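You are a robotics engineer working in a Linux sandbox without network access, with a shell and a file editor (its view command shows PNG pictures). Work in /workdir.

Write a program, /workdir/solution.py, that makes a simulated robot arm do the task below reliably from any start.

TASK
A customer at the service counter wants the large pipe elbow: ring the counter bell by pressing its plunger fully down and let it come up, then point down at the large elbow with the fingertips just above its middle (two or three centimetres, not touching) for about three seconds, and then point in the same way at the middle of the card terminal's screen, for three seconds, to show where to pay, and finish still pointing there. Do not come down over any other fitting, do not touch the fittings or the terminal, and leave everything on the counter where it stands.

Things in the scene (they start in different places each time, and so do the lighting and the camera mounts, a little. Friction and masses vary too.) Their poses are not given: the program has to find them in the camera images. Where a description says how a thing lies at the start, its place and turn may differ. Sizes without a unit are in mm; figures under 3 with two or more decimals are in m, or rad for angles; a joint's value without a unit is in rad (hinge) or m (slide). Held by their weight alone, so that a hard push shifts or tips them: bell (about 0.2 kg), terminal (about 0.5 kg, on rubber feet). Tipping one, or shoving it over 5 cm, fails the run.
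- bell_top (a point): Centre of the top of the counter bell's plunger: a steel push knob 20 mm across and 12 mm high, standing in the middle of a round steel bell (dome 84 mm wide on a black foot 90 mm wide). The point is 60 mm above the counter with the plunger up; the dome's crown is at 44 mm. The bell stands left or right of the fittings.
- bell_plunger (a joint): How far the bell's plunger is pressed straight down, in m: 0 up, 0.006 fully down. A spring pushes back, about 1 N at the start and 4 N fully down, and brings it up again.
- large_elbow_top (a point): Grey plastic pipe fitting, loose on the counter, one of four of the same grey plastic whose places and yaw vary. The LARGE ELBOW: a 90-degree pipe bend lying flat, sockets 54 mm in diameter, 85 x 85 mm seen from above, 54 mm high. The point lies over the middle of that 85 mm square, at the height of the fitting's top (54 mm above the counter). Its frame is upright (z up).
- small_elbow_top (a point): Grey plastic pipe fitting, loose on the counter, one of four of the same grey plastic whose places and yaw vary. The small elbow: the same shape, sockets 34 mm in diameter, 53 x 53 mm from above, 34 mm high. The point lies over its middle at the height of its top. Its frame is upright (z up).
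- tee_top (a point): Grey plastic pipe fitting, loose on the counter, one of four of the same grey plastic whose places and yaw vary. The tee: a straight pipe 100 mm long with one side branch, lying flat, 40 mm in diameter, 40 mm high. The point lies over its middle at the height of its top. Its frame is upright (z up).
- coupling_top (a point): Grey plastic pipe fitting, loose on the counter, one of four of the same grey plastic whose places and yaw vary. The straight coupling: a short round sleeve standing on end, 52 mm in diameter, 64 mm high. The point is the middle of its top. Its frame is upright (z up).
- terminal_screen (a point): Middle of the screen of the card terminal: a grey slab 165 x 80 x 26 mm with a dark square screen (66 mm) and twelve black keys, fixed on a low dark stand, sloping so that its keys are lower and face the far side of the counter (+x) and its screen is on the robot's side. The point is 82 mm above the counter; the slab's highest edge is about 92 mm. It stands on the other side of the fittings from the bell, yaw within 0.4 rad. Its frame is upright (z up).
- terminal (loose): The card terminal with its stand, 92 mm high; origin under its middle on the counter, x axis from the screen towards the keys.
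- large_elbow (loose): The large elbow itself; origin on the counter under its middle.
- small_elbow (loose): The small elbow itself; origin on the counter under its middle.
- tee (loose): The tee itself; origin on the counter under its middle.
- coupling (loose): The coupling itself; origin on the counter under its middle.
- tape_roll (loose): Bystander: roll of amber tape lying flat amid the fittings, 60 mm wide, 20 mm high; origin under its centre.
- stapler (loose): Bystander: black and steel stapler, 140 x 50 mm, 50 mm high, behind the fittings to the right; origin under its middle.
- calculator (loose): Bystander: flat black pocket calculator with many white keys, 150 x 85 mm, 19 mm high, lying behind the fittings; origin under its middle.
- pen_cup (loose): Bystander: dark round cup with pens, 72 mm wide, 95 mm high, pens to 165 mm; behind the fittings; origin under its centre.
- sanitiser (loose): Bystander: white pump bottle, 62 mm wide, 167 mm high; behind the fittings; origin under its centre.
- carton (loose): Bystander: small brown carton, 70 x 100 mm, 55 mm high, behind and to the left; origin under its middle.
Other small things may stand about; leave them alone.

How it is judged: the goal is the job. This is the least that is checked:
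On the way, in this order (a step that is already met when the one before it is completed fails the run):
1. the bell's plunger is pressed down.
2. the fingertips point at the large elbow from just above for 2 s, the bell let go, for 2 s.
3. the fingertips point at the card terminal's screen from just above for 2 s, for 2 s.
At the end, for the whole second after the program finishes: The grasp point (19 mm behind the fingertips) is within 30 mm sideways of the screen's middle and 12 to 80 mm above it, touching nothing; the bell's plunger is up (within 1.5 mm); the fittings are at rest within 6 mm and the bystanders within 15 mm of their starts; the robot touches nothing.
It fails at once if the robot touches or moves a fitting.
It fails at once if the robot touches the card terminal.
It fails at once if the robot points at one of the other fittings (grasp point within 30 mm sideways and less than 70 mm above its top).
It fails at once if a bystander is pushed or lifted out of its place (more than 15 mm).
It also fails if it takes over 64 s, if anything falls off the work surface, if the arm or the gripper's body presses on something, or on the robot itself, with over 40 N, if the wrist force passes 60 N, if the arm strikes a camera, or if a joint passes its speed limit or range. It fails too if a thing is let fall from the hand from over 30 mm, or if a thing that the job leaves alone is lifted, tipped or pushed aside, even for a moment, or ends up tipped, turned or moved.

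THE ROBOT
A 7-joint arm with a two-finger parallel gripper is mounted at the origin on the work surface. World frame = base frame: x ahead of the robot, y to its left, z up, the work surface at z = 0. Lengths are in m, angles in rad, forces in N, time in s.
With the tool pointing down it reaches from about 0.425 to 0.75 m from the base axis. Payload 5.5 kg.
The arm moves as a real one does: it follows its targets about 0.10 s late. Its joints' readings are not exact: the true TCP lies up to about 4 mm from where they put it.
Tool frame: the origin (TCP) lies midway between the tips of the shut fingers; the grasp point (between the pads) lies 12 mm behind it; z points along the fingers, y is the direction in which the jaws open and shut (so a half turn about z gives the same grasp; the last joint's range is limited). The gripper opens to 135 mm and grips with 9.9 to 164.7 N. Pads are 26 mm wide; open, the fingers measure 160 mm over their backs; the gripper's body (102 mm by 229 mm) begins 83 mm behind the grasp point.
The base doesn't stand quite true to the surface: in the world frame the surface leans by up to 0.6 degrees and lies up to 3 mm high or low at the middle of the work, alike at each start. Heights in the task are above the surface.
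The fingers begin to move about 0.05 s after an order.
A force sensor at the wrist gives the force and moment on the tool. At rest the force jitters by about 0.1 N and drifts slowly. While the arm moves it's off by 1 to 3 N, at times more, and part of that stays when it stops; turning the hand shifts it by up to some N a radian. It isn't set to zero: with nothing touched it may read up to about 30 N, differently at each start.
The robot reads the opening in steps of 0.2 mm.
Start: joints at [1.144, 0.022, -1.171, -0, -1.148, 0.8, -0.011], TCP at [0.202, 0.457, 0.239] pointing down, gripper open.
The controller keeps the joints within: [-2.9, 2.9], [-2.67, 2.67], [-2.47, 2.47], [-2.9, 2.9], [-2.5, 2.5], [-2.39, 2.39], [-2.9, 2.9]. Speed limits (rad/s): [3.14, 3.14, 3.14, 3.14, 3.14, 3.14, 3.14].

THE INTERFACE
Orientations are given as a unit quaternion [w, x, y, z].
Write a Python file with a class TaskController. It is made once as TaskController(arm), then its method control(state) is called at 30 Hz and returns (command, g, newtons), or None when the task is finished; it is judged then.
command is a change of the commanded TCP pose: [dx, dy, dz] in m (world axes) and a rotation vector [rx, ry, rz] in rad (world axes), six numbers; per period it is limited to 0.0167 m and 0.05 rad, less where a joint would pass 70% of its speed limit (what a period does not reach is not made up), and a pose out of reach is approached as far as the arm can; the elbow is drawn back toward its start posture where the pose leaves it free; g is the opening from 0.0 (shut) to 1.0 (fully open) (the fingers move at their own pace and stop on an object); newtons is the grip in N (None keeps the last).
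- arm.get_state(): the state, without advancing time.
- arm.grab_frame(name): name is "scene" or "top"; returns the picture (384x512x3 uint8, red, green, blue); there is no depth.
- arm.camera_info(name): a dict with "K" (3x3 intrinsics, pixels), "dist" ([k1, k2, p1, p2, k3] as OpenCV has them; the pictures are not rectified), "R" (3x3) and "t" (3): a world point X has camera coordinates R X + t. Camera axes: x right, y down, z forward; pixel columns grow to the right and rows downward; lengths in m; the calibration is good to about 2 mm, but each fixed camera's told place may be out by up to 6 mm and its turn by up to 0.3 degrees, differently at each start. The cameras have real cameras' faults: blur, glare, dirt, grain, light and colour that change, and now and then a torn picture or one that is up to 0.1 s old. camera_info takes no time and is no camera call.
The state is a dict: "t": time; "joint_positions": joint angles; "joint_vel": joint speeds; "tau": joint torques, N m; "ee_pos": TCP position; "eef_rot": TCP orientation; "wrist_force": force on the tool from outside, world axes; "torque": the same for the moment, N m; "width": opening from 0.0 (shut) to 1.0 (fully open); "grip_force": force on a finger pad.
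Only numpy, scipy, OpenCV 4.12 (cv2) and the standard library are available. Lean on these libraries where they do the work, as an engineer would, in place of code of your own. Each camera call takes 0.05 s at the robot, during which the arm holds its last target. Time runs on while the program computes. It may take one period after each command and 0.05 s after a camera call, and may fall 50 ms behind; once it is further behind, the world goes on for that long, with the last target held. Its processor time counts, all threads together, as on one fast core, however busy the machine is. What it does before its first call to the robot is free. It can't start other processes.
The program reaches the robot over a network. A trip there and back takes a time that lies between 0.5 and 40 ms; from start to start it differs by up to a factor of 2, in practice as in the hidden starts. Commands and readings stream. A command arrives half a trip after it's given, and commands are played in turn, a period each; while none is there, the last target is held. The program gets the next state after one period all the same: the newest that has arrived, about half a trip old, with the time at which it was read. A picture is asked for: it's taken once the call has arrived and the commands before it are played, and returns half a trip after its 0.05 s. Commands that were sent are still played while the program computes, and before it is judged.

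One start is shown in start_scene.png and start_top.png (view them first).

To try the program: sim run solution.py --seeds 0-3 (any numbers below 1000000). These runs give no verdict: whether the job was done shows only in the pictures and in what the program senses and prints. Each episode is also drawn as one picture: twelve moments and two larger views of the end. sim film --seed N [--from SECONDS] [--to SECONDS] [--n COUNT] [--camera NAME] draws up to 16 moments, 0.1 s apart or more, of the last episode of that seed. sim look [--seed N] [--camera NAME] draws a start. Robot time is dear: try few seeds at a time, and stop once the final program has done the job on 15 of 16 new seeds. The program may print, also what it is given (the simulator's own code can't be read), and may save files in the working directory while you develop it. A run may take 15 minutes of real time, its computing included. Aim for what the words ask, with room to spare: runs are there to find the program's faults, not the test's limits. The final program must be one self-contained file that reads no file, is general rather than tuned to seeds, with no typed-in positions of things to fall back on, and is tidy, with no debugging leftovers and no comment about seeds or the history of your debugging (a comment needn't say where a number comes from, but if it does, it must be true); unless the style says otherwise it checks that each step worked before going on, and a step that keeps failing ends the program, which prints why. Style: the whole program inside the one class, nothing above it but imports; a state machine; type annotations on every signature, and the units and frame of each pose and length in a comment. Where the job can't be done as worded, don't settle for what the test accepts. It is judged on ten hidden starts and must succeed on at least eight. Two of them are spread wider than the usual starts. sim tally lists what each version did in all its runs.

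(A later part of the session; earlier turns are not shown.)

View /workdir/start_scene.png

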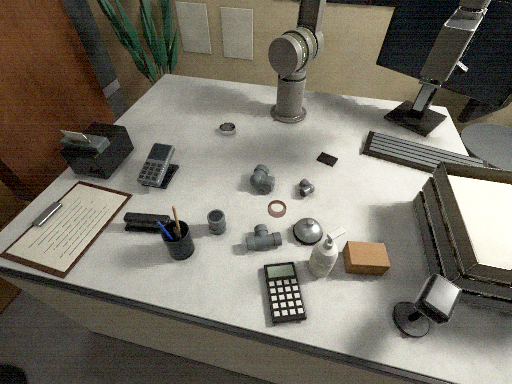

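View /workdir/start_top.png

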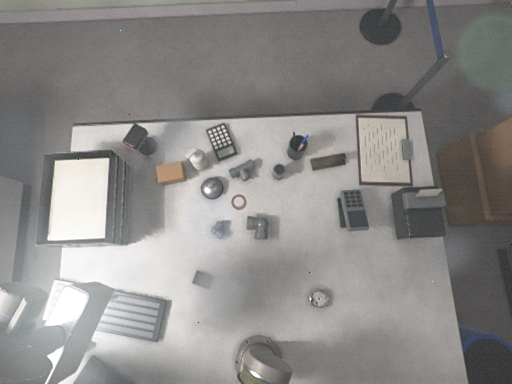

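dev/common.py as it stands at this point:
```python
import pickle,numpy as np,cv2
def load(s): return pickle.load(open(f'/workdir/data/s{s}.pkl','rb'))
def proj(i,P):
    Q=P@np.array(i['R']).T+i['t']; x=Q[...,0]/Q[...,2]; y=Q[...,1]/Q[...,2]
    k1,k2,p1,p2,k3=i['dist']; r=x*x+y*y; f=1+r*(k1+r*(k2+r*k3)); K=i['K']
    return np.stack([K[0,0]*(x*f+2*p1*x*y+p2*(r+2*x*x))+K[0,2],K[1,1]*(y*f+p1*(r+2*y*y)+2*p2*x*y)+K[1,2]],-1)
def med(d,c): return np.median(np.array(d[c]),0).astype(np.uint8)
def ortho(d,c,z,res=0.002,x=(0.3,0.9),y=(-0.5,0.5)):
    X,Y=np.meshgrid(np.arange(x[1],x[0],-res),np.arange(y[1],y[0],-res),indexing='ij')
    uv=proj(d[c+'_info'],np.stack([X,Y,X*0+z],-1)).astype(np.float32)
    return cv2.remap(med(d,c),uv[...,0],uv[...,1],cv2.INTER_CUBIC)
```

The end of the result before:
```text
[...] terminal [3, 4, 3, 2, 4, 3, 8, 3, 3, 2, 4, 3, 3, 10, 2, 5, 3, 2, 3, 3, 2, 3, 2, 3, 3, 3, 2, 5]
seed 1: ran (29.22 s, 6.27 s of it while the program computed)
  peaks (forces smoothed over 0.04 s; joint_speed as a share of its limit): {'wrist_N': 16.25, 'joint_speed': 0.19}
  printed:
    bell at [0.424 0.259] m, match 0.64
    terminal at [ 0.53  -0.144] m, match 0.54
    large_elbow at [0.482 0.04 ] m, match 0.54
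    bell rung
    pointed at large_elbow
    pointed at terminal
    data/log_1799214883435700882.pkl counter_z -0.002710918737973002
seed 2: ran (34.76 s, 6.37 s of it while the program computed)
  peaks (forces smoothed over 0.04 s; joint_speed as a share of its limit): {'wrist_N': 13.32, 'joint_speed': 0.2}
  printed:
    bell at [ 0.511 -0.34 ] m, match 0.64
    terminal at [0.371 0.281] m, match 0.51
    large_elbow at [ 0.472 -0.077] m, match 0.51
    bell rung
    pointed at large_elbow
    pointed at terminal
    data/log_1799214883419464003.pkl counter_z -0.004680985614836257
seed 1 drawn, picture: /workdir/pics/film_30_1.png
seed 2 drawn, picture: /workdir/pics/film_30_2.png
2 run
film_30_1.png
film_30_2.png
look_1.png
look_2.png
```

View /workdir/pics/film_30_2.png

```bash
cd /workdir/dev; cat > tr.py <<'E'
import pickle,sys,numpy as np
np.set_printoptions(precision=2,suppress=True,linewidth=200)
for s in sys.argv[1:]:
    L=pickle.load(open(f'../data/L{s}.pkl','rb')); l=L['log']; ii=[i for i,x in enumerate(l) if x[0]=='PRESS']
    f0=np.mean([x[1]['wrist_force'] for x in l[ii[0]-5:ii[0]]],0);t0=np.mean([x[1]['torque'] for x in l[ii[0]-5:ii[0]]],0)
    for x in l[ii[0]:ii[-1]+22]: st=x[1]; print(x[0],'%.2f cmd %.1f'%(st['t'],x[2][2]*1000),st['ee_pos']*1000-[0,0,7],st['wrist_force']-f0,st['torque']-t0)
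    q=np.array([x[1]['joint_positions'] for x in l]); print(q.min(0),q.max(0))
    F=np.array([x[1]['wrist_force'] for x in l if x[0]=='MOVE']); print(F.min(0)-F[0],F.max(0)-F[0])
    print([(b[0],round(b[1]['t'],1)) for a,b in zip(l,l[1:]) if a[0]!=b[0]])
E
python3 tr.py 1 2; python3 - <<'E'
from common import *
R=[]
for s in(1,2):
    L=pickle.load(open(f'../data/L{s}.pkl','rb')); r=[]
    for n,st,c in L['shots']:
        f,i=c['scene']; u,v=proj(i,st['ee_pos']); im=cv2.warpAffine(np.mean(f,0).astype(np.uint8),np.array([[5,0,300-5*u],[0,5,400-5*v]]),(600,600),flags=cv2.INTER_CUBIC)
        im=cv2.normalize(im,None,0,255,cv2.NORM_MINMAX); cv2.circle(im,(300,400),3,(255,0,0),-1); r.append(im)
    R.append(np.hstack(r))
cv2.imwrite('/tmp/a.png',np.vstack(R)[...,::-1])
E
```

View /tmp/a.png

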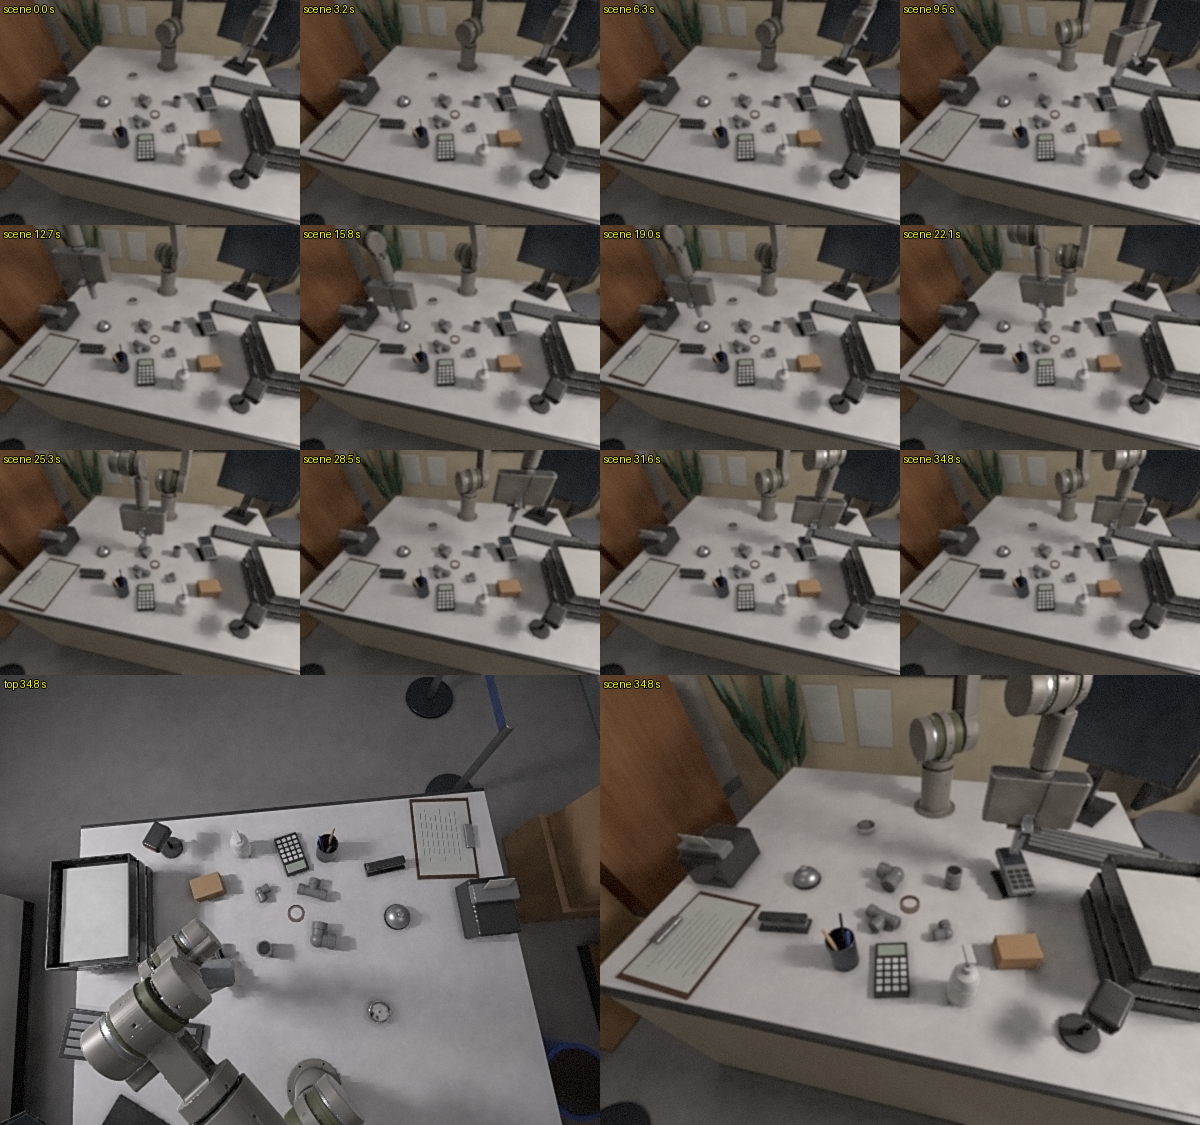

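```text
PRESS 10.72 cmd 75.7 [424.23 259.88  76.81] [ 0.01 -0.13 -0.15] [ 0.01 -0.    0.01]
PRESS 10.76 cmd 75.5 [424.29 259.91  76.81] [-0.1  -0.07 -0.05] [ 0.01 -0.01 -0.01]
PRESS 10.79 cmd 75.2 [424.34 259.94  76.81] [ 0.05 -0.08  0.19] [0.   0.01 0.01]
PRESS 10.82 cmd 74.9 [424.29 259.91  76.65] [-0.08  0.28  0.14] [ 0.   -0.01  0.  ]
PRESS 10.86 cmd 74.7 [424.12 259.81  76.37] [0.09 0.28 0.28] [ 0.01  0.01 -0.  ]
PRESS 10.89 cmd 74.4 [423.96 259.71  76.09] [-0.06  0.46  0.02] [ 0.05  0.03 -0.01]
PRESS 10.93 cmd 74.1 [423.94 259.42  75.84] [ 0.07 -0.18 -0.15] [ 0.01 -0.01 -0.  ]
PRESS 10.96 cmd 73.9 [423.97 259.1   75.6 ] [ 0.02 -0.02  0.19] [-0.01 -0.   -0.01]
PRESS 10.99 cmd 73.6 [423.97 258.87  75.38] [ 0.21 -0.18  0.03] [-0.   -0.02  0.01]
PRESS 11.03 cmd 73.3 [423.91 258.76  75.16] [ 0.04  0.   -0.02] [ 0.01 -0.    0.  ]
PRESS 11.06 cmd 73.1 [423.82 258.7   74.94] [-0.35  0.07  0.09] [0.01 0.01 0.  ]
PRESS 11.09 cmd 72.8 [424.01 258.81  74.66] [-0.1  -0.02  0.37] [ 0.03 -0.03 -0.  ]
PRESS 11.12 cmd 72.5 [424.22 258.94  74.22] [ 0.25  0.14 -0.41] [ 0.02 -0.03  0.  ]
PRESS 11.16 cmd 72.3 [424.31 258.99  73.83] [ 0.12 -0.14 -0.35] [ 0.03 -0.01  0.  ]
PRESS 11.19 cmd 72.0 [424.3  258.99  73.48] [-0.14 -0.02  0.18] [ 0.01  0.   -0.  ]
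PRESS 11.22 cmd 71.7 [424.26 258.96  73.18] [-0.29 -0.33 -0.05] [0.01 0.   0.  ]
PRESS 11.26 cmd 71.5 [424.24 258.95  72.9 ] [-0.09 -0.28  0.03] [-0. -0.  0.]
PRESS 11.29 cmd 71.2 [424.23 258.95  72.64] [-0.13 -0.44 -0.13] [ 0.   -0.    0.01]
PRESS 11.32 cmd 70.9 [424.25 258.96  72.39] [-0.08 -0.13 -0.05] [0.01 0.01 0.01]
PRESS 11.36 cmd 70.7 [424.27 258.97  72.15] [ 0.12 -0.14 -0.02] [ 0.02 -0.01  0.  ]
PRESS 11.39 cmd 70.4 [424.28 258.98  71.9 ] [ 0.24 -0.2  -0.09] [ 0.02  0.   -0.  ]
PRESS 11.43 cmd 70.1 [424.3  258.98  71.66] [ 0.1  -0.21 -0.12] [ 0.02 -0.    0.  ]
PRESS 11.46 cmd 69.9 [424.31 258.99  71.41] [-0.01 -0.27  0.14] [0.01 0.   0.01]
PRESS 11.49 cmd 69.6 [424.31 258.99  71.16] [ 0.11 -0.37 -0.05] [ 0.01 -0.01  0.  ]
PRESS 11.53 cmd 69.3 [424.32 259.    70.91] [ 0.09 -0.41 -0.07] [ 0.01 -0.   -0.  ]
PRESS 11.56 cmd 69.1 [424.32 259.    70.65] [-0.03 -0.19  0.07] [0.01 0.   0.  ]
PRESS 11.59 cmd 68.8 [424.33 259.    70.4 ] [-0.18 -0.15 -0.  ] [ 0.01  0.01 -0.  ]
PRESS 11.62 cmd 68.5 [424.33 259.    70.14] [-0.12 -0.3  -0.16] [ 0.01 -0.01  0.  ]
PRESS 11.66 cmd 68.3 [424.34 259.01  69.88] [-0.13 -0.44  0.  ] [ 0. -0.  0.]
PRESS 11.69 cmd 68.0 [424.34 259.01  69.62] [-0.28 -0.3  -0.31] [ 0.02 -0.01  0.01]
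PRESS 11.72 cmd 67.7 [424.34 259.01  69.36] [-0.19 -0.41 -0.08] [ 0.01 -0.01  0.01]
PRESS 11.76 cmd 67.5 [424.34 259.01  69.1 ] [ 0.05 -0.13 -0.24] [0.01 0.   0.  ]
PRESS 11.79 cmd 67.2 [424.34 259.01  68.83] [-0.15 -0.15 -0.23] [ 0.01 -0.01  0.  ]
PRESS 11.82 cmd 66.9 [424.34 259.01  68.57] [-0.25 -0.26 -0.1 ] [0.02 0.01 0.  ]
PRESS 11.86 cmd 66.7 [424.34 259.01  68.3 ] [-0.33 -0.4   0.09] [0.03 0.01 0.  ]
PRESS 11.89 cmd 66.4 [424.35 259.01  68.04] [-0.05 -0.19  0.05] [ 0.02 -0.    0.01]
PRESS 11.93 cmd 66.1 [424.35 259.01  67.77] [-0.   -0.36  0.03] [ 0.02 -0.02  0.02]
PRESS 11.96 cmd 65.9 [424.35 259.01  67.51] [ 0.07 -0.37  0.17] [0. 0. 0.]
PRESS 11.99 cmd 65.6 [424.35 259.02  67.24] [ 0.12 -0.57 -0.01] [0.01 0.   0.  ]
PRESS 12.03 cmd 65.3 [424.35 259.02  66.98] [ 0.18 -0.48 -0.02] [ 0.01 -0.   -0.01]
PRESS 12.06 cmd 65.1 [424.35 259.01  66.71] [-0.04 -0.29  0.22] [0.02 0.   0.01]
PRESS 12.09 cmd 64.8 [424.35 259.01  66.44] [ 0.1  -0.34  0.05] [ 0.02 -0.    0.  ]
PRESS 12.12 cmd 64.5 [424.35 259.01  66.18] [ 0.13 -0.31 -0.06] [ 0.01 -0.   -0.01]
PRESS 12.16 cmd 64.3 [424.35 259.01  65.91] [ 0.1  -0.2  -0.04] [0.01 0.01 0.01]
PRESS 12.19 cmd 64.0 [424.35 259.01  65.64] [-0.18 -0.01  0.1 ] [ 0.01  0.   -0.01]
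PRESS 12.22 cmd 63.7 [424.35 259.01  65.38] [-0.25  0.04  0.35] [-0. -0. -0.]
PRESS 12.26 cmd 63.5 [424.35 259.01  65.11] [-0.21  0.1   0.17] [ 0.02 -0.01 -0.01]
PRESS 12.29 cmd 63.2 [424.35 259.01  64.84] [-0.13 -0.1   0.42] [0.   0.01 0.  ]
PRESS 12.32 cmd 62.9 [424.35 259.02  64.58] [ 0.   -0.3   0.13] [ 0.01 -0.    0.02]
PRESS 12.36 cmd 62.7 [424.35 259.02  64.31] [-0.13 -0.19  0.16] [0.   0.01 0.02]
PRESS 12.39 cmd 62.4 [424.34 259.01  64.04] [-0.04 -0.38  0.05] [ 0.  0. -0.]
PRESS 12.43 cmd 62.1 [424.35 259.02  63.78] [-0.29 -0.24  0.51] [ 0. -0. -0.]
PRESS 12.46 cmd 61.9 [424.35 259.02  63.51] [-0.35 -0.13  0.49] [ 0.02  0.01 -0.  ]
PRESS 12.49 cmd 61.6 [424.35 259.02  63.25] [-0.36 -0.03  0.52] [0.02 0.   0.  ]
PRESS 12.53 cmd 61.3 [424.35 259.01  62.98] [-0.33 -0.05  0.6 ] [0.01 0.02 0.01]
PRESS 12.56 cmd 61.1 [424.35 259.02  62.71] [-0.06 -0.09  0.46] [ 0.02  0.01 -0.  ]
PRESS 12.59 cmd 60.8 [424.34 259.01  62.44] [-0.1   0.4   0.41] [0.01 0.   0.  ]
PRESS 12.62 cmd 60.5 [424.35 259.02  62.18] [-0.22  0.19  0.38] [ 0.01  0.01 -0.02]
PRESS 12.66 cmd 60.3 [424.35 259.02  61.91] [-0.44  0.15  0.55] [ 0.02 -0.01 -0.  ]
PRESS 12.69 cmd 60.0 [424.35 259.01  61.64] [-0.44  0.22  0.6 ] [0.01 0.   0.  ]
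PRESS 12.72 cmd 59.7 [424.35 259.02  61.38] [-0.46 -0.11  0.42] [ 0.01  0.01 -0.  ]
PRESS 12.76 cmd 59.5 [424.34 259.01  61.11] [-0.66  0.05  0.56] [-0.    0.01  0.01]
PRESS 12.79 cmd 59.2 [424.35 259.01  60.84] [-0.56 -0.05  0.24] [0.   0.01 0.  ]
PRESS 12.82 cmd 58.9 [424.35 259.01  60.58] [-0.33  0.06  0.21] [ 0.01 -0.01 -0.01]
PRESS 12.86 cmd 58.7 [424.35 259.02  60.31] [-0.27  0.05  0.05] [ 0.02 -0.01  0.01]
PRESS 12.89 cmd 58.4 [424.35 259.01  60.04] [ 0.06 -0.05 -0.01] [ 0.01 -0.01  0.01]
PRESS 12.93 cmd 58.1 [424.35 259.02  59.78] [ 0.08 -0.08  0.17] [ 0.02 -0.01 -0.  ]
PRESS 12.96 cmd 57.9 [424.35 259.01  59.51] [0.05 0.07 0.2 ] [0.01 0.01 0.  ]
PRESS 12.99 cmd 57.6 [424.35 259.02  59.24] [ 0.15 -0.41  0.14] [0.02 0.   0.01]
PRESS 13.03 cmd 57.3 [424.35 259.01  58.98] [-0.3  -0.22  0.33] [0.02 0.   0.01]
PRESS 13.06 cmd 57.1 [424.35 259.01  58.71] [-0.22 -0.14  0.17] [ 0.01  0.01 -0.  ]
PRESS 13.09 cmd 56.8 [424.35 259.01  58.44] [-0.02  0.23  0.01] [ 0.02  0.01 -0.01]
PRESS 13.12 cmd 56.5 [424.35 259.01  58.18] [-0.03  0.01  0.24] [ 0.01 -0.01  0.01]
PRESS 13.16 cmd 56.3 [424.35 259.01  57.91] [-0.45 -0.25  0.14] [ 0.01 -0.    0.02]
PRESS 13.19 cmd 56.0 [424.34 259.01  57.64] [-0.44 -0.17  0.09] [ 0.02  0.01 -0.01]
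PRESS 13.22 cmd 55.7 [424.35 259.02  57.39] [-0.29 -0.19  1.07] [-0.    0.04  0.01]
PRESS 13.26 cmd 55.5 [424.35 259.02  57.16] [-0.23  0.16  1.1 ] [0.   0.06 0.02]
PRESS 13.29 cmd 55.2 [424.35 259.02  56.91] [-0.24  0.14  1.37] [0.   0.07 0.  ]
PRESS 13.32 cmd 54.9 [424.35 259.02  56.65] [-0.16  0.17  1.29] [-0.    0.08 -0.  ]
PRESS 13.36 cmd 54.7 [424.35 259.02  56.4 ] [-0.25 -0.12  1.65] [ 0.01  0.08 -0.01]
PRESS 13.39 cmd 54.4 [424.36 259.02  56.13] [-0.45  0.06  1.62] [ 0.02  0.1  -0.  ]
PRESS 13.43 cmd 54.1 [424.36 259.02  55.87] [-0.31 -0.17  1.72] [ 0.01  0.1  -0.  ]
PRESS 13.46 cmd 53.9 [424.36 259.03  55.6 ] [-0.38  0.02  2.15] [ 0.02  0.12 -0.  ]
PRESS 13.49 cmd 53.6 [424.36 259.03  55.34] [-0.64  0.1   2.22] [0.03 0.13 0.  ]
PRESS 13.53 cmd 53.3 [424.36 259.03  55.07] [-0.41  0.14  2.06] [0.03 0.13 0.  ]
PRESS 13.56 cmd 53.1 [424.36 259.03  54.8 ] [-0.49  0.07  2.45] [ 0.01  0.15 -0.01]
PRESS 13.59 cmd 52.8 [424.36 259.03  54.54] [-0.6  -0.21  2.3 ] [0.02 0.14 0.01]
PRESS 13.62 cmd 52.5 [424.36 259.03  54.27] [-0.54  0.06  2.42] [0.05 0.15 0.  ]
PRESS 13.66 cmd 52.3 [424.36 259.03  54.  ] [-0.53  0.08  2.67] [0.06 0.18 0.  ]
PRESS 13.69 cmd 52.0 [424.36 259.03  53.73] [-0.66  0.17  2.61] [ 0.06  0.19 -0.01]
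PRESS 13.72 cmd 51.7 [424.36 259.03  53.47] [-0.87  0.33  2.58] [ 0.06  0.18 -0.  ]
PRESS 13.76 cmd 51.5 [424.36 259.03  53.2 ] [-0.77  0.37  2.92] [ 0.05  0.2  -0.02]
PRESS 13.79 cmd 51.2 [424.36 259.04  52.93] [-0.61  0.34  2.72] [ 0.06  0.2  -0.  ]
PRESS 13.82 cmd 50.9 [424.36 259.04  52.67] [-0.59  0.38  2.7 ] [ 0.07  0.22 -0.01]
PRESS 13.86 cmd 50.7 [424.36 259.04  52.4 ] [-0.89  0.56  2.89] [ 0.09  0.24 -0.01]
PRESS 13.89 cmd 50.4 [424.36 259.04  52.13] [-1.05  0.25  3.1 ] [ 0.07  0.24 -0.  ]
PRESS 13.93 cmd 50.1 [424.37 259.04  51.87] [-1.17  0.53  3.26] [ 0.07  0.24 -0.01]
PRESS 13.96 cmd 49.9 [424.37 259.04  51.6 ] [-1.32  0.6   3.61] [ 0.09  0.24 -0.01]
PRESS 13.99 cmd 49.6 [424.37 259.04  51.37] [-1.47  0.2   7.88] [ 0.04  0.43 -0.02]
PRESS 14.03 cmd 49.6 [424.37 259.04  51.29] [-2.25 -0.17 11.08] [-0.06  0.59 -0.02]
MOVE 14.06 cmd 50.0 [424.38 259.05  51.23] [-2.56 -0.11 13.26] [-0.11  0.66 -0.02]
MOVE 14.09 cmd 51.1 [424.38 259.05  51.18] [-3.13 -0.35 15.52] [-0.18  0.76 -0.01]
MOVE 14.12 cmd 52.9 [424.39 259.05  51.17] [-3.38 -0.51 15.92] [-0.24  0.88 -0.02]
MOVE 14.16 cmd 55.3 [424.39 259.05  51.17] [-3.46 -0.54 15.98] [-0.24  0.87 -0.02]
MOVE 14.19 cmd 58.1 [424.39 259.05  51.17] [-3.49 -0.6  16.04] [-0.24  0.87 -0.02]
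MOVE 14.22 cmd 61.2 [424.39 259.05  51.17] [-3.46 -0.55 15.87] [-0.24  0.88 -0.02]
MOVE 14.26 cmd 64.4 [424.39 259.06  51.2 ] [-4.3  -1.27 14.11] [-0.32  0.96 -0.02]
MOVE 14.29 cmd 67.5 [424.96 259.38  51.71] [-0.93 -0.28  2.6 ] [-0.18  0.23 -0.  ]
MOVE 14.32 cmd 70.3 [425.85 259.92  52.97] [-0.54 -0.04  2.05] [-0.09  0.15 -0.01]
MOVE 14.36 cmd 72.7 [426.3  260.18  54.88] [-0.27  0.12  1.2 ] [-0.04  0.04 -0.01]
MOVE 14.39 cmd 74.5 [426.06 260.04  57.26] [0.67 0.21 0.81] [ 0.12 -0.21  0.02]
MOVE 14.43 cmd 75.6 [425.34 259.61  59.98] [ 0.34  0.09 -0.96] [ 0.03 -0.02 -0.01]
MOVE 14.46 cmd 76.0 [424.58 259.15  63.01] [-0.67  0.56 -0.48] [-0.02  0.03  0.  ]
MOVE 14.49 cmd 76.0 [424.17 258.91  65.99] [-0.56  0.36  0.19] [-0.01  0.04 -0.01]
MOVE 14.53 cmd 76.0 [424.13 258.88  68.63] [-0.65  0.23  0.64] [ 0.    0.01 -0.01]
MOVE 14.56 cmd 76.0 [424.28 258.98  70.69] [-0.23  0.46  0.64] [ 0.01  0.   -0.  ]
MOVE 14.59 cmd 76.0 [424.47 259.09  72.13] [0.04 0.35 0.47] [ 0.03 -0.03 -0.01]
MOVE 14.62 cmd 76.0 [424.59 259.16  73.09] [0.08 0.31 0.35] [ 0.03 -0.01  0.  ]
MOVE 14.66 cmd 76.0 [424.62 259.17  73.74] [-0.05 -0.    0.13] [ 0.03 -0.02  0.  ]
MOVE 14.69 cmd 76.0 [424.58 259.15  74.21] [-0.03 -0.13  0.04] [ 0.01 -0.01 -0.01]
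MOVE 14.72 cmd 76.0 [424.53 259.12  74.58] [-0.09 -0.13  0.11] [ 0.02  0.   -0.  ]
[-0.28 -0.04 -1.55 -0.   -1.16  0.5  -0.28] [ 1.14  0.15 -1.07  0.   -1.05  0.84  0.54]
[-7.6  -1.69 -1.89] [ 0.05  1.85 16.08]
[('MOVE', 7.1), ('TARE', 10.4), ('PRESS', 10.7), ('MOVE', 14.1), ('RELEASED', 14.8), ('MOVE', 14.8), ('POINT', 18.2), ('MOVE', 21.4), ('POINT', 24.7), ('DONE', 27.9)]
PRESS 14.40 cmd 75.7 [ 511.37 -340.15   76.81] [ 0.03 -0.18  0.05] [ 0.   -0.01  0.  ]
PRESS 14.43 cmd 75.5 [ 511.4  -340.17   76.78] [-0.07 -0.14 -0.08] [ 0.01 -0.01  0.  ]
PRESS 14.47 cmd 75.2 [ 511.43 -340.18   76.74] [-0.14 -0.02  0.12] [-0.   -0.01 -0.  ]
PRESS 14.50 cmd 74.9 [ 511.49 -340.23   76.69] [-0.09 -0.26  0.06] [0. 0. 0.]
PRESS 14.53 cmd 74.7 [ 511.6  -340.3    76.63] [-0.26 -0.05  0.03] [ 0.01  0.01 -0.  ]
PRESS 14.57 cmd 74.4 [ 511.59 -340.3    76.38] [-0.18  0.14  0.45] [ 0.   -0.01  0.  ]
PRESS 14.60 cmd 74.1 [ 511.5  -340.24   76.01] [-0.06  0.18  0.35] [0.01 0.01 0.  ]
PRESS 14.63 cmd 73.9 [ 511.42 -340.18   75.65] [-0.    0.04  0.24] [ 0.01  0.   -0.01]
PRESS 14.67 cmd 73.6 [ 511.36 -340.14   75.32] [0.24 0.19 0.35] [ 0.01  0.01 -0.01]
PRESS 14.70 cmd 73.3 [ 511.32 -340.11   75.02] [ 0.09 -0.32  0.17] [ 0.01  0.01 -0.01]
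PRESS 14.73 cmd 73.1 [ 511.3  -340.1    74.73] [-0.03 -0.17  0.04] [ 0.01  0.   -0.01]
PRESS 14.77 cmd 72.8 [ 511.28 -340.09   74.45] [-0.13  0.01 -0.03] [-0.   -0.    0.01]
PRESS 14.80 cmd 72.5 [ 511.27 -340.08   74.18] [-0.42 -0.21 -0.17] [ 0.   -0.    0.01]
PRESS 14.83 cmd 72.3 [ 511.26 -340.07   73.91] [-0.43 -0.31 -0.02] [-0.02 -0.   -0.  ]
PRESS 14.87 cmd 72.0 [ 511.32 -339.96   73.65] [-0.28 -0.59  0.1 ] [-0.03  0.01 -0.  ]
PRESS 14.90 cmd 71.7 [ 511.47 -339.71   73.38] [-0.09 -0.21  0.1 ] [-0.    0.   -0.01]
PRESS 14.93 cmd 71.5 [ 511.58 -339.51   73.1 ] [-0.15  0.05 -0.21] [ 0.02 -0.02  0.01]
PRESS 14.97 cmd 71.2 [ 511.61 -339.42   72.83] [-0.23 -0.07  0.25] [ 0.02 -0.    0.  ]
PRESS 15.00 cmd 70.9 [ 511.59 -339.41   72.56] [-0.37 -0.06  0.21] [-0.01 -0.    0.01]
PRESS 15.03 cmd 70.7 [ 511.58 -339.4    72.3 ] [-0.38 -0.23  0.25] [ 0.01 -0.   -0.  ]
PRESS 15.07 cmd 70.4 [ 511.56 -339.38   72.03] [-0.44  0.16  0.38] [-0.   -0.    0.01]
PRESS 15.10 cmd 70.1 [ 511.54 -339.37   71.76] [-0.77  0.29  0.23] [ 0.01 -0.01  0.01]
PRESS 15.13 cmd 69.9 [ 511.52 -339.36   71.49] [-0.52 -0.07  0.28] [0.   0.   0.02]
PRESS 15.17 cmd 69.6 [ 511.5  -339.35   71.23] [-0.66 -0.01  0.1 ] [ 0.01 -0.    0.01]
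PRESS 15.20 cmd 69.3 [ 511.47 -339.33   70.95] [-0.38  0.03  0.09] [-0.01  0.01  0.  ]
PRESS 15.23 cmd 69.1 [ 511.45 -339.31   70.69] [-0.21 -0.25  0.37] [-0.   -0.    0.01]
PRESS 15.27 cmd 68.8 [ 511.43 -339.3    70.41] [-0.33 -0.31  0.04] [-0.01 -0.    0.  ]
PRESS 15.30 cmd 68.5 [ 511.41 -339.28   70.14] [-0.18 -0.03  0.15] [0.01 0.   0.01]
PRESS 15.33 cmd 68.3 [ 511.38 -339.26   69.87] [-0.3   0.13  0.31] [-0.01 -0.   -0.01]
PRESS 15.37 cmd 68.0 [ 511.36 -339.25   69.6 ] [-0.08  0.13  0.32] [ 0.01  0.01 -0.  ]
PRESS 15.40 cmd 67.7 [ 511.33 -339.23   69.33] [ 0.08 -0.19  0.58] [ 0.01  0.01 -0.01]
PRESS 15.43 cmd 67.5 [ 511.3  -339.21   69.06] [ 0.05 -0.18  0.49] [ 0.01 -0.01 -0.  ]
PRESS 15.47 cmd 67.2 [ 511.28 -339.19   68.79] [-0.14 -0.18  0.74] [ 0.02 -0.02  0.01]
PRESS 15.50 cmd 66.9 [ 511.25 -339.18   68.52] [-0.29  0.16  0.59] [0.01 0.01 0.  ]
PRESS 15.53 cmd 66.7 [ 511.23 -339.16   68.24] [-0.39 -0.08  0.38] [ 0.   -0.    0.01]
PRESS 15.57 cmd 66.4 [ 511.2  -339.14   67.97] [-0.38  0.19  0.7 ] [ 0.01 -0.01  0.01]
PRESS 15.60 cmd 66.1 [ 511.17 -339.12   67.7 ] [-0.47 -0.11  0.47] [ 0.02 -0.   -0.  ]
PRESS 15.63 cmd 65.9 [ 511.14 -339.1    67.43] [-0.35 -0.02  0.33] [ 0. -0. -0.]
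PRESS 15.67 cmd 65.6 [ 511.11 -339.08   67.15] [0.02 0.09 0.32] [ 0.   -0.01  0.  ]
PRESS 15.70 cmd 65.3 [ 511.08 -339.06   66.88] [-0.08 -0.27  0.46] [ 0.01 -0.01  0.  ]
PRESS 15.73 cmd 65.1 [ 511.05 -339.04   66.61] [-0.13 -0.32  0.47] [ 0.   -0.01  0.  ]
PRESS 15.77 cmd 64.8 [ 511.02 -339.02   66.34] [-0.16  0.17  0.39] [ 0.01 -0.    0.01]
PRESS 15.80 cmd 64.5 [ 510.99 -339.     66.06] [-0.26  0.09  0.33] [-0.01 -0.01 -0.  ]
PRESS 15.83 cmd 64.3 [ 510.96 -338.98   65.79] [-0.3   0.08  0.2 ] [-0.01  0.   -0.  ]
PRESS 15.87 cmd 64.0 [ 510.92 -338.96   65.52] [-0.34  0.26  0.34] [ 0.03 -0.   -0.  ]
PRESS 15.90 cmd 63.7 [ 510.89 -338.93   65.25] [-0.1   0.32  0.3 ] [ 0.  0. -0.]
PRESS 15.93 cmd 63.5 [ 510.86 -338.91   64.97] [-0.18  0.16  0.43] [-0.   -0.    0.01]
PRESS 15.97 cmd 63.2 [ 510.83 -338.89   64.7 ] [-0.11 -0.23  0.42] [ 0.01 -0.    0.01]
PRESS 16.00 cmd 62.9 [ 510.93 -338.96   64.45] [-0.48 -0.28  0.44] [ 0.01 -0.    0.  ]
PRESS 16.03 cmd 62.7 [ 511.13 -339.1    64.22] [-0.31 -0.35  0.63] [ 0.   -0.01  0.  ]
PRESS 16.07 cmd 62.4 [ 511.29 -339.2    63.99] [-0.21 -0.1   0.45] [-0.01 -0.    0.  ]
PRESS 16.10 cmd 62.1 [ 511.37 -339.25   63.74] [-0.34  0.02  0.43] [-0. -0.  0.]
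PRESS 16.13 cmd 61.9 [ 511.38 -339.26   63.48] [-0.38 -0.16  0.18] [ 0.   -0.01  0.01]
PRESS 16.17 cmd 61.6 [ 511.37 -339.25   63.21] [-0.24 -0.25  0.22] [ 0.   -0.01 -0.01]
PRESS 16.20 cmd 61.3 [ 511.36 -339.25   62.94] [ 0.01 -0.26  0.28] [-0.  0.  0.]
PRESS 16.23 cmd 61.1 [ 511.37 -339.26   62.68] [ 0.28 -0.6   0.34] [ 0.02  0.   -0.  ]
PRESS 16.27 cmd 60.8 [ 511.38 -339.26   62.41] [ 0.18 -0.47  0.  ] [-0. -0. -0.]
PRESS 16.30 cmd 60.5 [ 511.39 -339.27   62.14] [ 0.19 -0.25  0.23] [ 0.01  0.01 -0.  ]
PRESS 16.33 cmd 60.3 [ 511.4  -339.28   61.88] [ 0.05 -0.12  0.2 ] [-0. -0.  0.]
PRESS 16.37 cmd 60.0 [ 511.41 -339.29   61.62] [ 0.01 -0.32  0.19] [-0.01  0.01 -0.  ]
PRESS 16.40 cmd 59.7 [ 511.41 -339.29   61.35] [ 0.15 -0.34 -0.11] [-0.01  0.01  0.  ]
PRESS 16.43 cmd 59.5 [ 511.41 -339.29   61.08] [ 0.   -0.11 -0.06] [-0.01 -0.   -0.01]
PRESS 16.47 cmd 59.2 [ 511.42 -339.29   60.82] [ 0.07 -0.44  0.04] [ 0.    0.01 -0.  ]
PRESS 16.50 cmd 58.9 [ 511.42 -339.29   60.55] [ 0.32 -0.33  0.04] [-0.01  0.01 -0.01]
PRESS 16.53 cmd 58.7 [ 511.43 -339.3    60.29] [ 0.01 -0.38  0.09] [0.01 0.   0.01]
PRESS 16.57 cmd 58.4 [ 511.43 -339.3    60.02] [ 0.01 -0.3   0.3 ] [0.   0.01 0.01]
PRESS 16.60 cmd 58.1 [ 511.44 -339.3    59.75] [-0.3  -0.19  0.3 ] [ 0. -0.  0.]
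PRESS 16.63 cmd 57.9 [ 511.43 -339.3    59.49] [-0.42 -0.01  0.2 ] [-0.01  0.01  0.01]
PRESS 16.67 cmd 57.6 [ 511.43 -339.3    59.22] [-0.11 -0.2  -0.22] [-0.   -0.01 -0.01]
PRESS 16.70 cmd 57.3 [ 511.44 -339.3    58.95] [-0.21 -0.25  0.18] [-0.  0.  0.]
PRESS 16.73 cmd 57.1 [ 511.44 -339.3    58.69] [-0.21 -0.54  0.1 ] [ 0.01 -0.    0.  ]
PRESS 16.77 cmd 56.8 [ 511.44 -339.3    58.42] [-0.31 -0.59  0.09] [0. 0. 0.]
PRESS 16.80 cmd 56.5 [ 511.44 -339.31   58.15] [-0.36 -0.49 -0.03] [-0.    0.01 -0.  ]
PRESS 16.83 cmd 56.3 [ 511.44 -339.3    57.89] [-0.2  -0.46  0.16] [ 0.01  0.01 -0.01]
PRESS 16.87 cmd 56.0 [ 511.44 -339.3    57.62] [-0.36 -0.73  0.13] [0.   0.01 0.01]
PRESS 16.90 cmd 55.7 [ 511.44 -339.3    57.35] [-0.38 -0.6   0.61] [0.01 0.   0.01]
PRESS 16.93 cmd 55.5 [ 511.44 -339.3    57.09] [-0.42 -0.65  0.46] [ 0.01 -0.01 -0.01]
PRESS 16.97 cmd 55.2 [ 511.44 -339.31   56.82] [ 0.02 -0.57  0.11] [ 0.01 -0.01 -0.  ]
PRESS 17.00 cmd 54.9 [ 511.44 -339.31   56.55] [ 0.04 -0.59 -0.22] [-0.01 -0.01 -0.  ]
PRESS 17.03 cmd 54.7 [ 511.45 -339.31   56.29] [ 0.11 -0.52 -0.47] [ 0.    0.01 -0.  ]
PRESS 17.07 cmd 54.4 [ 511.44 -339.31   56.02] [-0.07 -0.06 -0.19] [-0.    0.    0.01]
PRESS 17.10 cmd 54.1 [ 511.44 -339.31   55.75] [-0.07  0.07 -0.06] [ 0.  0. -0.]
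PRESS 17.13 cmd 53.9 [ 511.44 -339.3    55.49] [-0.34 -0.22  0.54] [0.01 0.02 0.  ]
PRESS 17.17 cmd 53.6 [ 511.45 -339.31   55.26] [-0.74 -0.18  0.92] [ 0.03  0.04 -0.01]
PRESS 17.20 cmd 53.3 [ 511.45 -339.31   55.02] [-0.51 -0.1   0.95] [0.05 0.06 0.01]
PRESS 17.23 cmd 53.1 [ 511.45 -339.31   54.78] [-0.38  0.13  1.08] [ 0.03  0.06 -0.  ]
PRESS 17.27 cmd 52.8 [ 511.45 -339.31   54.52] [-0.33 -0.07  1.23] [ 0.05  0.05 -0.  ]
PRESS 17.30 cmd 52.5 [ 511.45 -339.31   54.26] [-0.43 -0.02  1.49] [ 0.05  0.06 -0.01]
PRESS 17.33 cmd 52.3 [ 511.44 -339.31   53.99] [-0.62  0.25  1.72] [0.07 0.07 0.01]
PRESS 17.37 cmd 52.0 [ 511.45 -339.31   53.73] [-0.53  0.37  1.87] [0.06 0.07 0.01]
PRESS 17.40 cmd 51.7 [ 511.45 -339.31   53.46] [-0.62  0.12  1.83] [ 0.08  0.09 -0.01]
PRESS 17.43 cmd 51.5 [ 511.45 -339.31   53.2 ] [-0.59 -0.03  1.73] [ 0.07  0.11 -0.  ]
PRESS 17.47 cmd 51.2 [ 511.45 -339.31   52.93] [-0.57 -0.02  1.63] [ 0.07  0.12 -0.01]
PRESS 17.50 cmd 50.9 [ 511.45 -339.31   52.66] [-0.29 -0.11  1.92] [ 0.08  0.12 -0.  ]
PRESS 17.53 cmd 50.7 [ 511.45 -339.31   52.4 ] [-0.35  0.21  2.28] [ 0.09  0.12 -0.01]
PRESS 17.57 cmd 50.4 [ 511.45 -339.31   52.13] [-0.46  0.14  2.42] [ 0.08  0.13 -0.01]
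PRESS 17.60 cmd 50.1 [ 511.45 -339.31   51.87] [-0.32 -0.06  2.87] [0.1  0.12 0.02]
PRESS 17.63 cmd 49.9 [ 511.45 -339.31   51.59] [-0.56 -0.13  2.91] [ 0.1   0.13 -0.01]
PRESS 17.67 cmd 49.6 [ 511.45 -339.31   51.33] [-0.73  0.08  2.86] [ 0.1   0.14 -0.01]
PRESS 17.70 cmd 49.3 [ 511.45 -339.31   51.06] [-0.52 -0.02  2.97] [ 0.11  0.15 -0.  ]
PRESS 17.73 cmd 49.1 [ 511.45 -339.32   50.8 ] [-0.46  0.55  3.16] [ 0.17  0.12 -0.  ]
PRESS 17.77 cmd 48.8 [ 511.41 -339.42   50.53] [-0.    0.97  3.14] [ 0.33 -0.06 -0.  ]
PRESS 17.80 cmd 48.5 [ 511.39 -339.53   50.27] [-0.16  0.91  3.71] [ 0.35 -0.04  0.01]
PRESS 17.83 cmd 48.3 [ 511.38 -339.58   50.01] [0.1  1.21 3.76] [ 0.34 -0.04 -0.01]
PRESS 17.87 cmd 48.0 [ 511.38 -339.61   49.75] [0.05 1.19 3.98] [ 0.37 -0.05 -0.02]
PRESS 17.90 cmd 47.7 [ 511.38 -339.61   49.49] [-0.12  1.13  3.97] [ 0.36 -0.06  0.01]
PRESS 17.93 cmd 47.7 [ 511.39 -339.62   49.32] [-0.75  1.83  9.47] [ 0.52  0.17 -0.  ]
MOVE 17.97 cmd 48.1 [ 511.39 -339.62   49.28] [-0.76  2.05 11.09] [ 0.59  0.21 -0.  ]
MOVE 18.00 cmd 49.4 [ 511.39 -339.62   49.23] [-1.19  2.38 12.8 ] [ 0.65  0.33 -0.  ]
MOVE 18.03 cmd 51.3 [ 511.4  -339.62   49.23] [-1.33  2.41 13.22] [0.67 0.37 0.  ]
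MOVE 18.07 cmd 53.8 [ 511.4  -339.62   49.23] [-1.28  2.41 13.16] [ 0.67  0.35 -0.  ]
MOVE 18.10 cmd 56.9 [ 511.39 -339.62   49.23] [-1.31  2.54 13.1 ] [ 0.67  0.37 -0.01]
MOVE 18.13 cmd 60.2 [ 511.4  -339.62   49.23] [-1.31  2.52 13.12] [ 0.68  0.37 -0.01]
MOVE 18.17 cmd 63.6 [ 511.4  -339.63   49.26] [-2.02  2.98 11.41] [ 0.72  0.49 -0.01]
MOVE 18.20 cmd 66.9 [ 511.9 -340.    49.8] [-1.14  0.08  2.64] [ 0.17  0.32 -0.01]
MOVE 18.23 cmd 69.9 [ 512.65 -340.5    51.17] [0.16 0.08 1.92] [ 0.14  0.16 -0.01]
MOVE 18.27 cmd 72.4 [ 512.94 -340.7    53.29] [ 0.13 -0.18  1.14] [ 0.03  0.07 -0.  ]
MOVE 18.30 cmd 74.4 [ 512.74 -340.56   55.9 ] [ 0.3  -0.36  0.18] [-0.05 -0.07  0.01]
MOVE 18.33 cmd 75.6 [ 512.1  -340.13   58.63] [ 0.68 -0.55 -1.08] [-0.04 -0.03 -0.  ]
MOVE 18.37 cmd 76.0 [ 511.42 -339.66   61.68] [-0.58 -0.16  0.34] [0.01 0.03 0.01]
MOVE 18.40 cmd 76.0 [ 511.06 -339.42   64.82] [-0.59 -0.33  0.06] [0.02 0.03 0.01]
MOVE 18.43 cmd 76.0 [ 511.05 -339.42   67.67] [-0.12  0.17  1.46] [0.01 0.01 0.  ]
MOVE 18.47 cmd 76.0 [ 511.23 -339.54   69.94] [0.07 0.19 1.33] [-0.   -0.01  0.02]
MOVE 18.50 cmd 76.0 [ 511.33 -339.81   71.56] [0.34 0.65 0.51] [-0.   -0.02 -0.  ]
MOVE 18.53 cmd 76.0 [ 511.28 -340.13   72.64] [ 0.06 -0.09 -0.14] [-0.01 -0.02 -0.  ]
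MOVE 18.57 cmd 76.0 [ 511.17 -340.32   73.37] [-0.16  0.04 -0.05] [-0.02 -0.   -0.  ]
MOVE 18.60 cmd 76.0 [ 511.08 -340.35   73.88] [-0.23 -0.2  -0.11] [-0.01 -0.    0.  ]
MOVE 18.63 cmd 76.0 [ 511.02 -340.31   74.29] [-0.15 -0.04 -0.13] [ 0.01 -0.   -0.  ]
[-0.6  -0.09 -1.56 -0.   -1.19  0.51 -0.6 ] [ 1.14  0.35 -0.88  0.   -0.94  0.95  0.64]
[-3.25 -2.8  -2.65] [ 0.9   2.36 12.85]
[('MOVE', 7.2), ('TARE', 14.1), ('PRESS', 14.4), ('MOVE', 18.0), ('RELEASED', 18.7), ('MOVE', 18.7), ('POINT', 22.5), ('MOVE', 25.7), ('POINT', 30.2), ('DONE', 33.5)]
```

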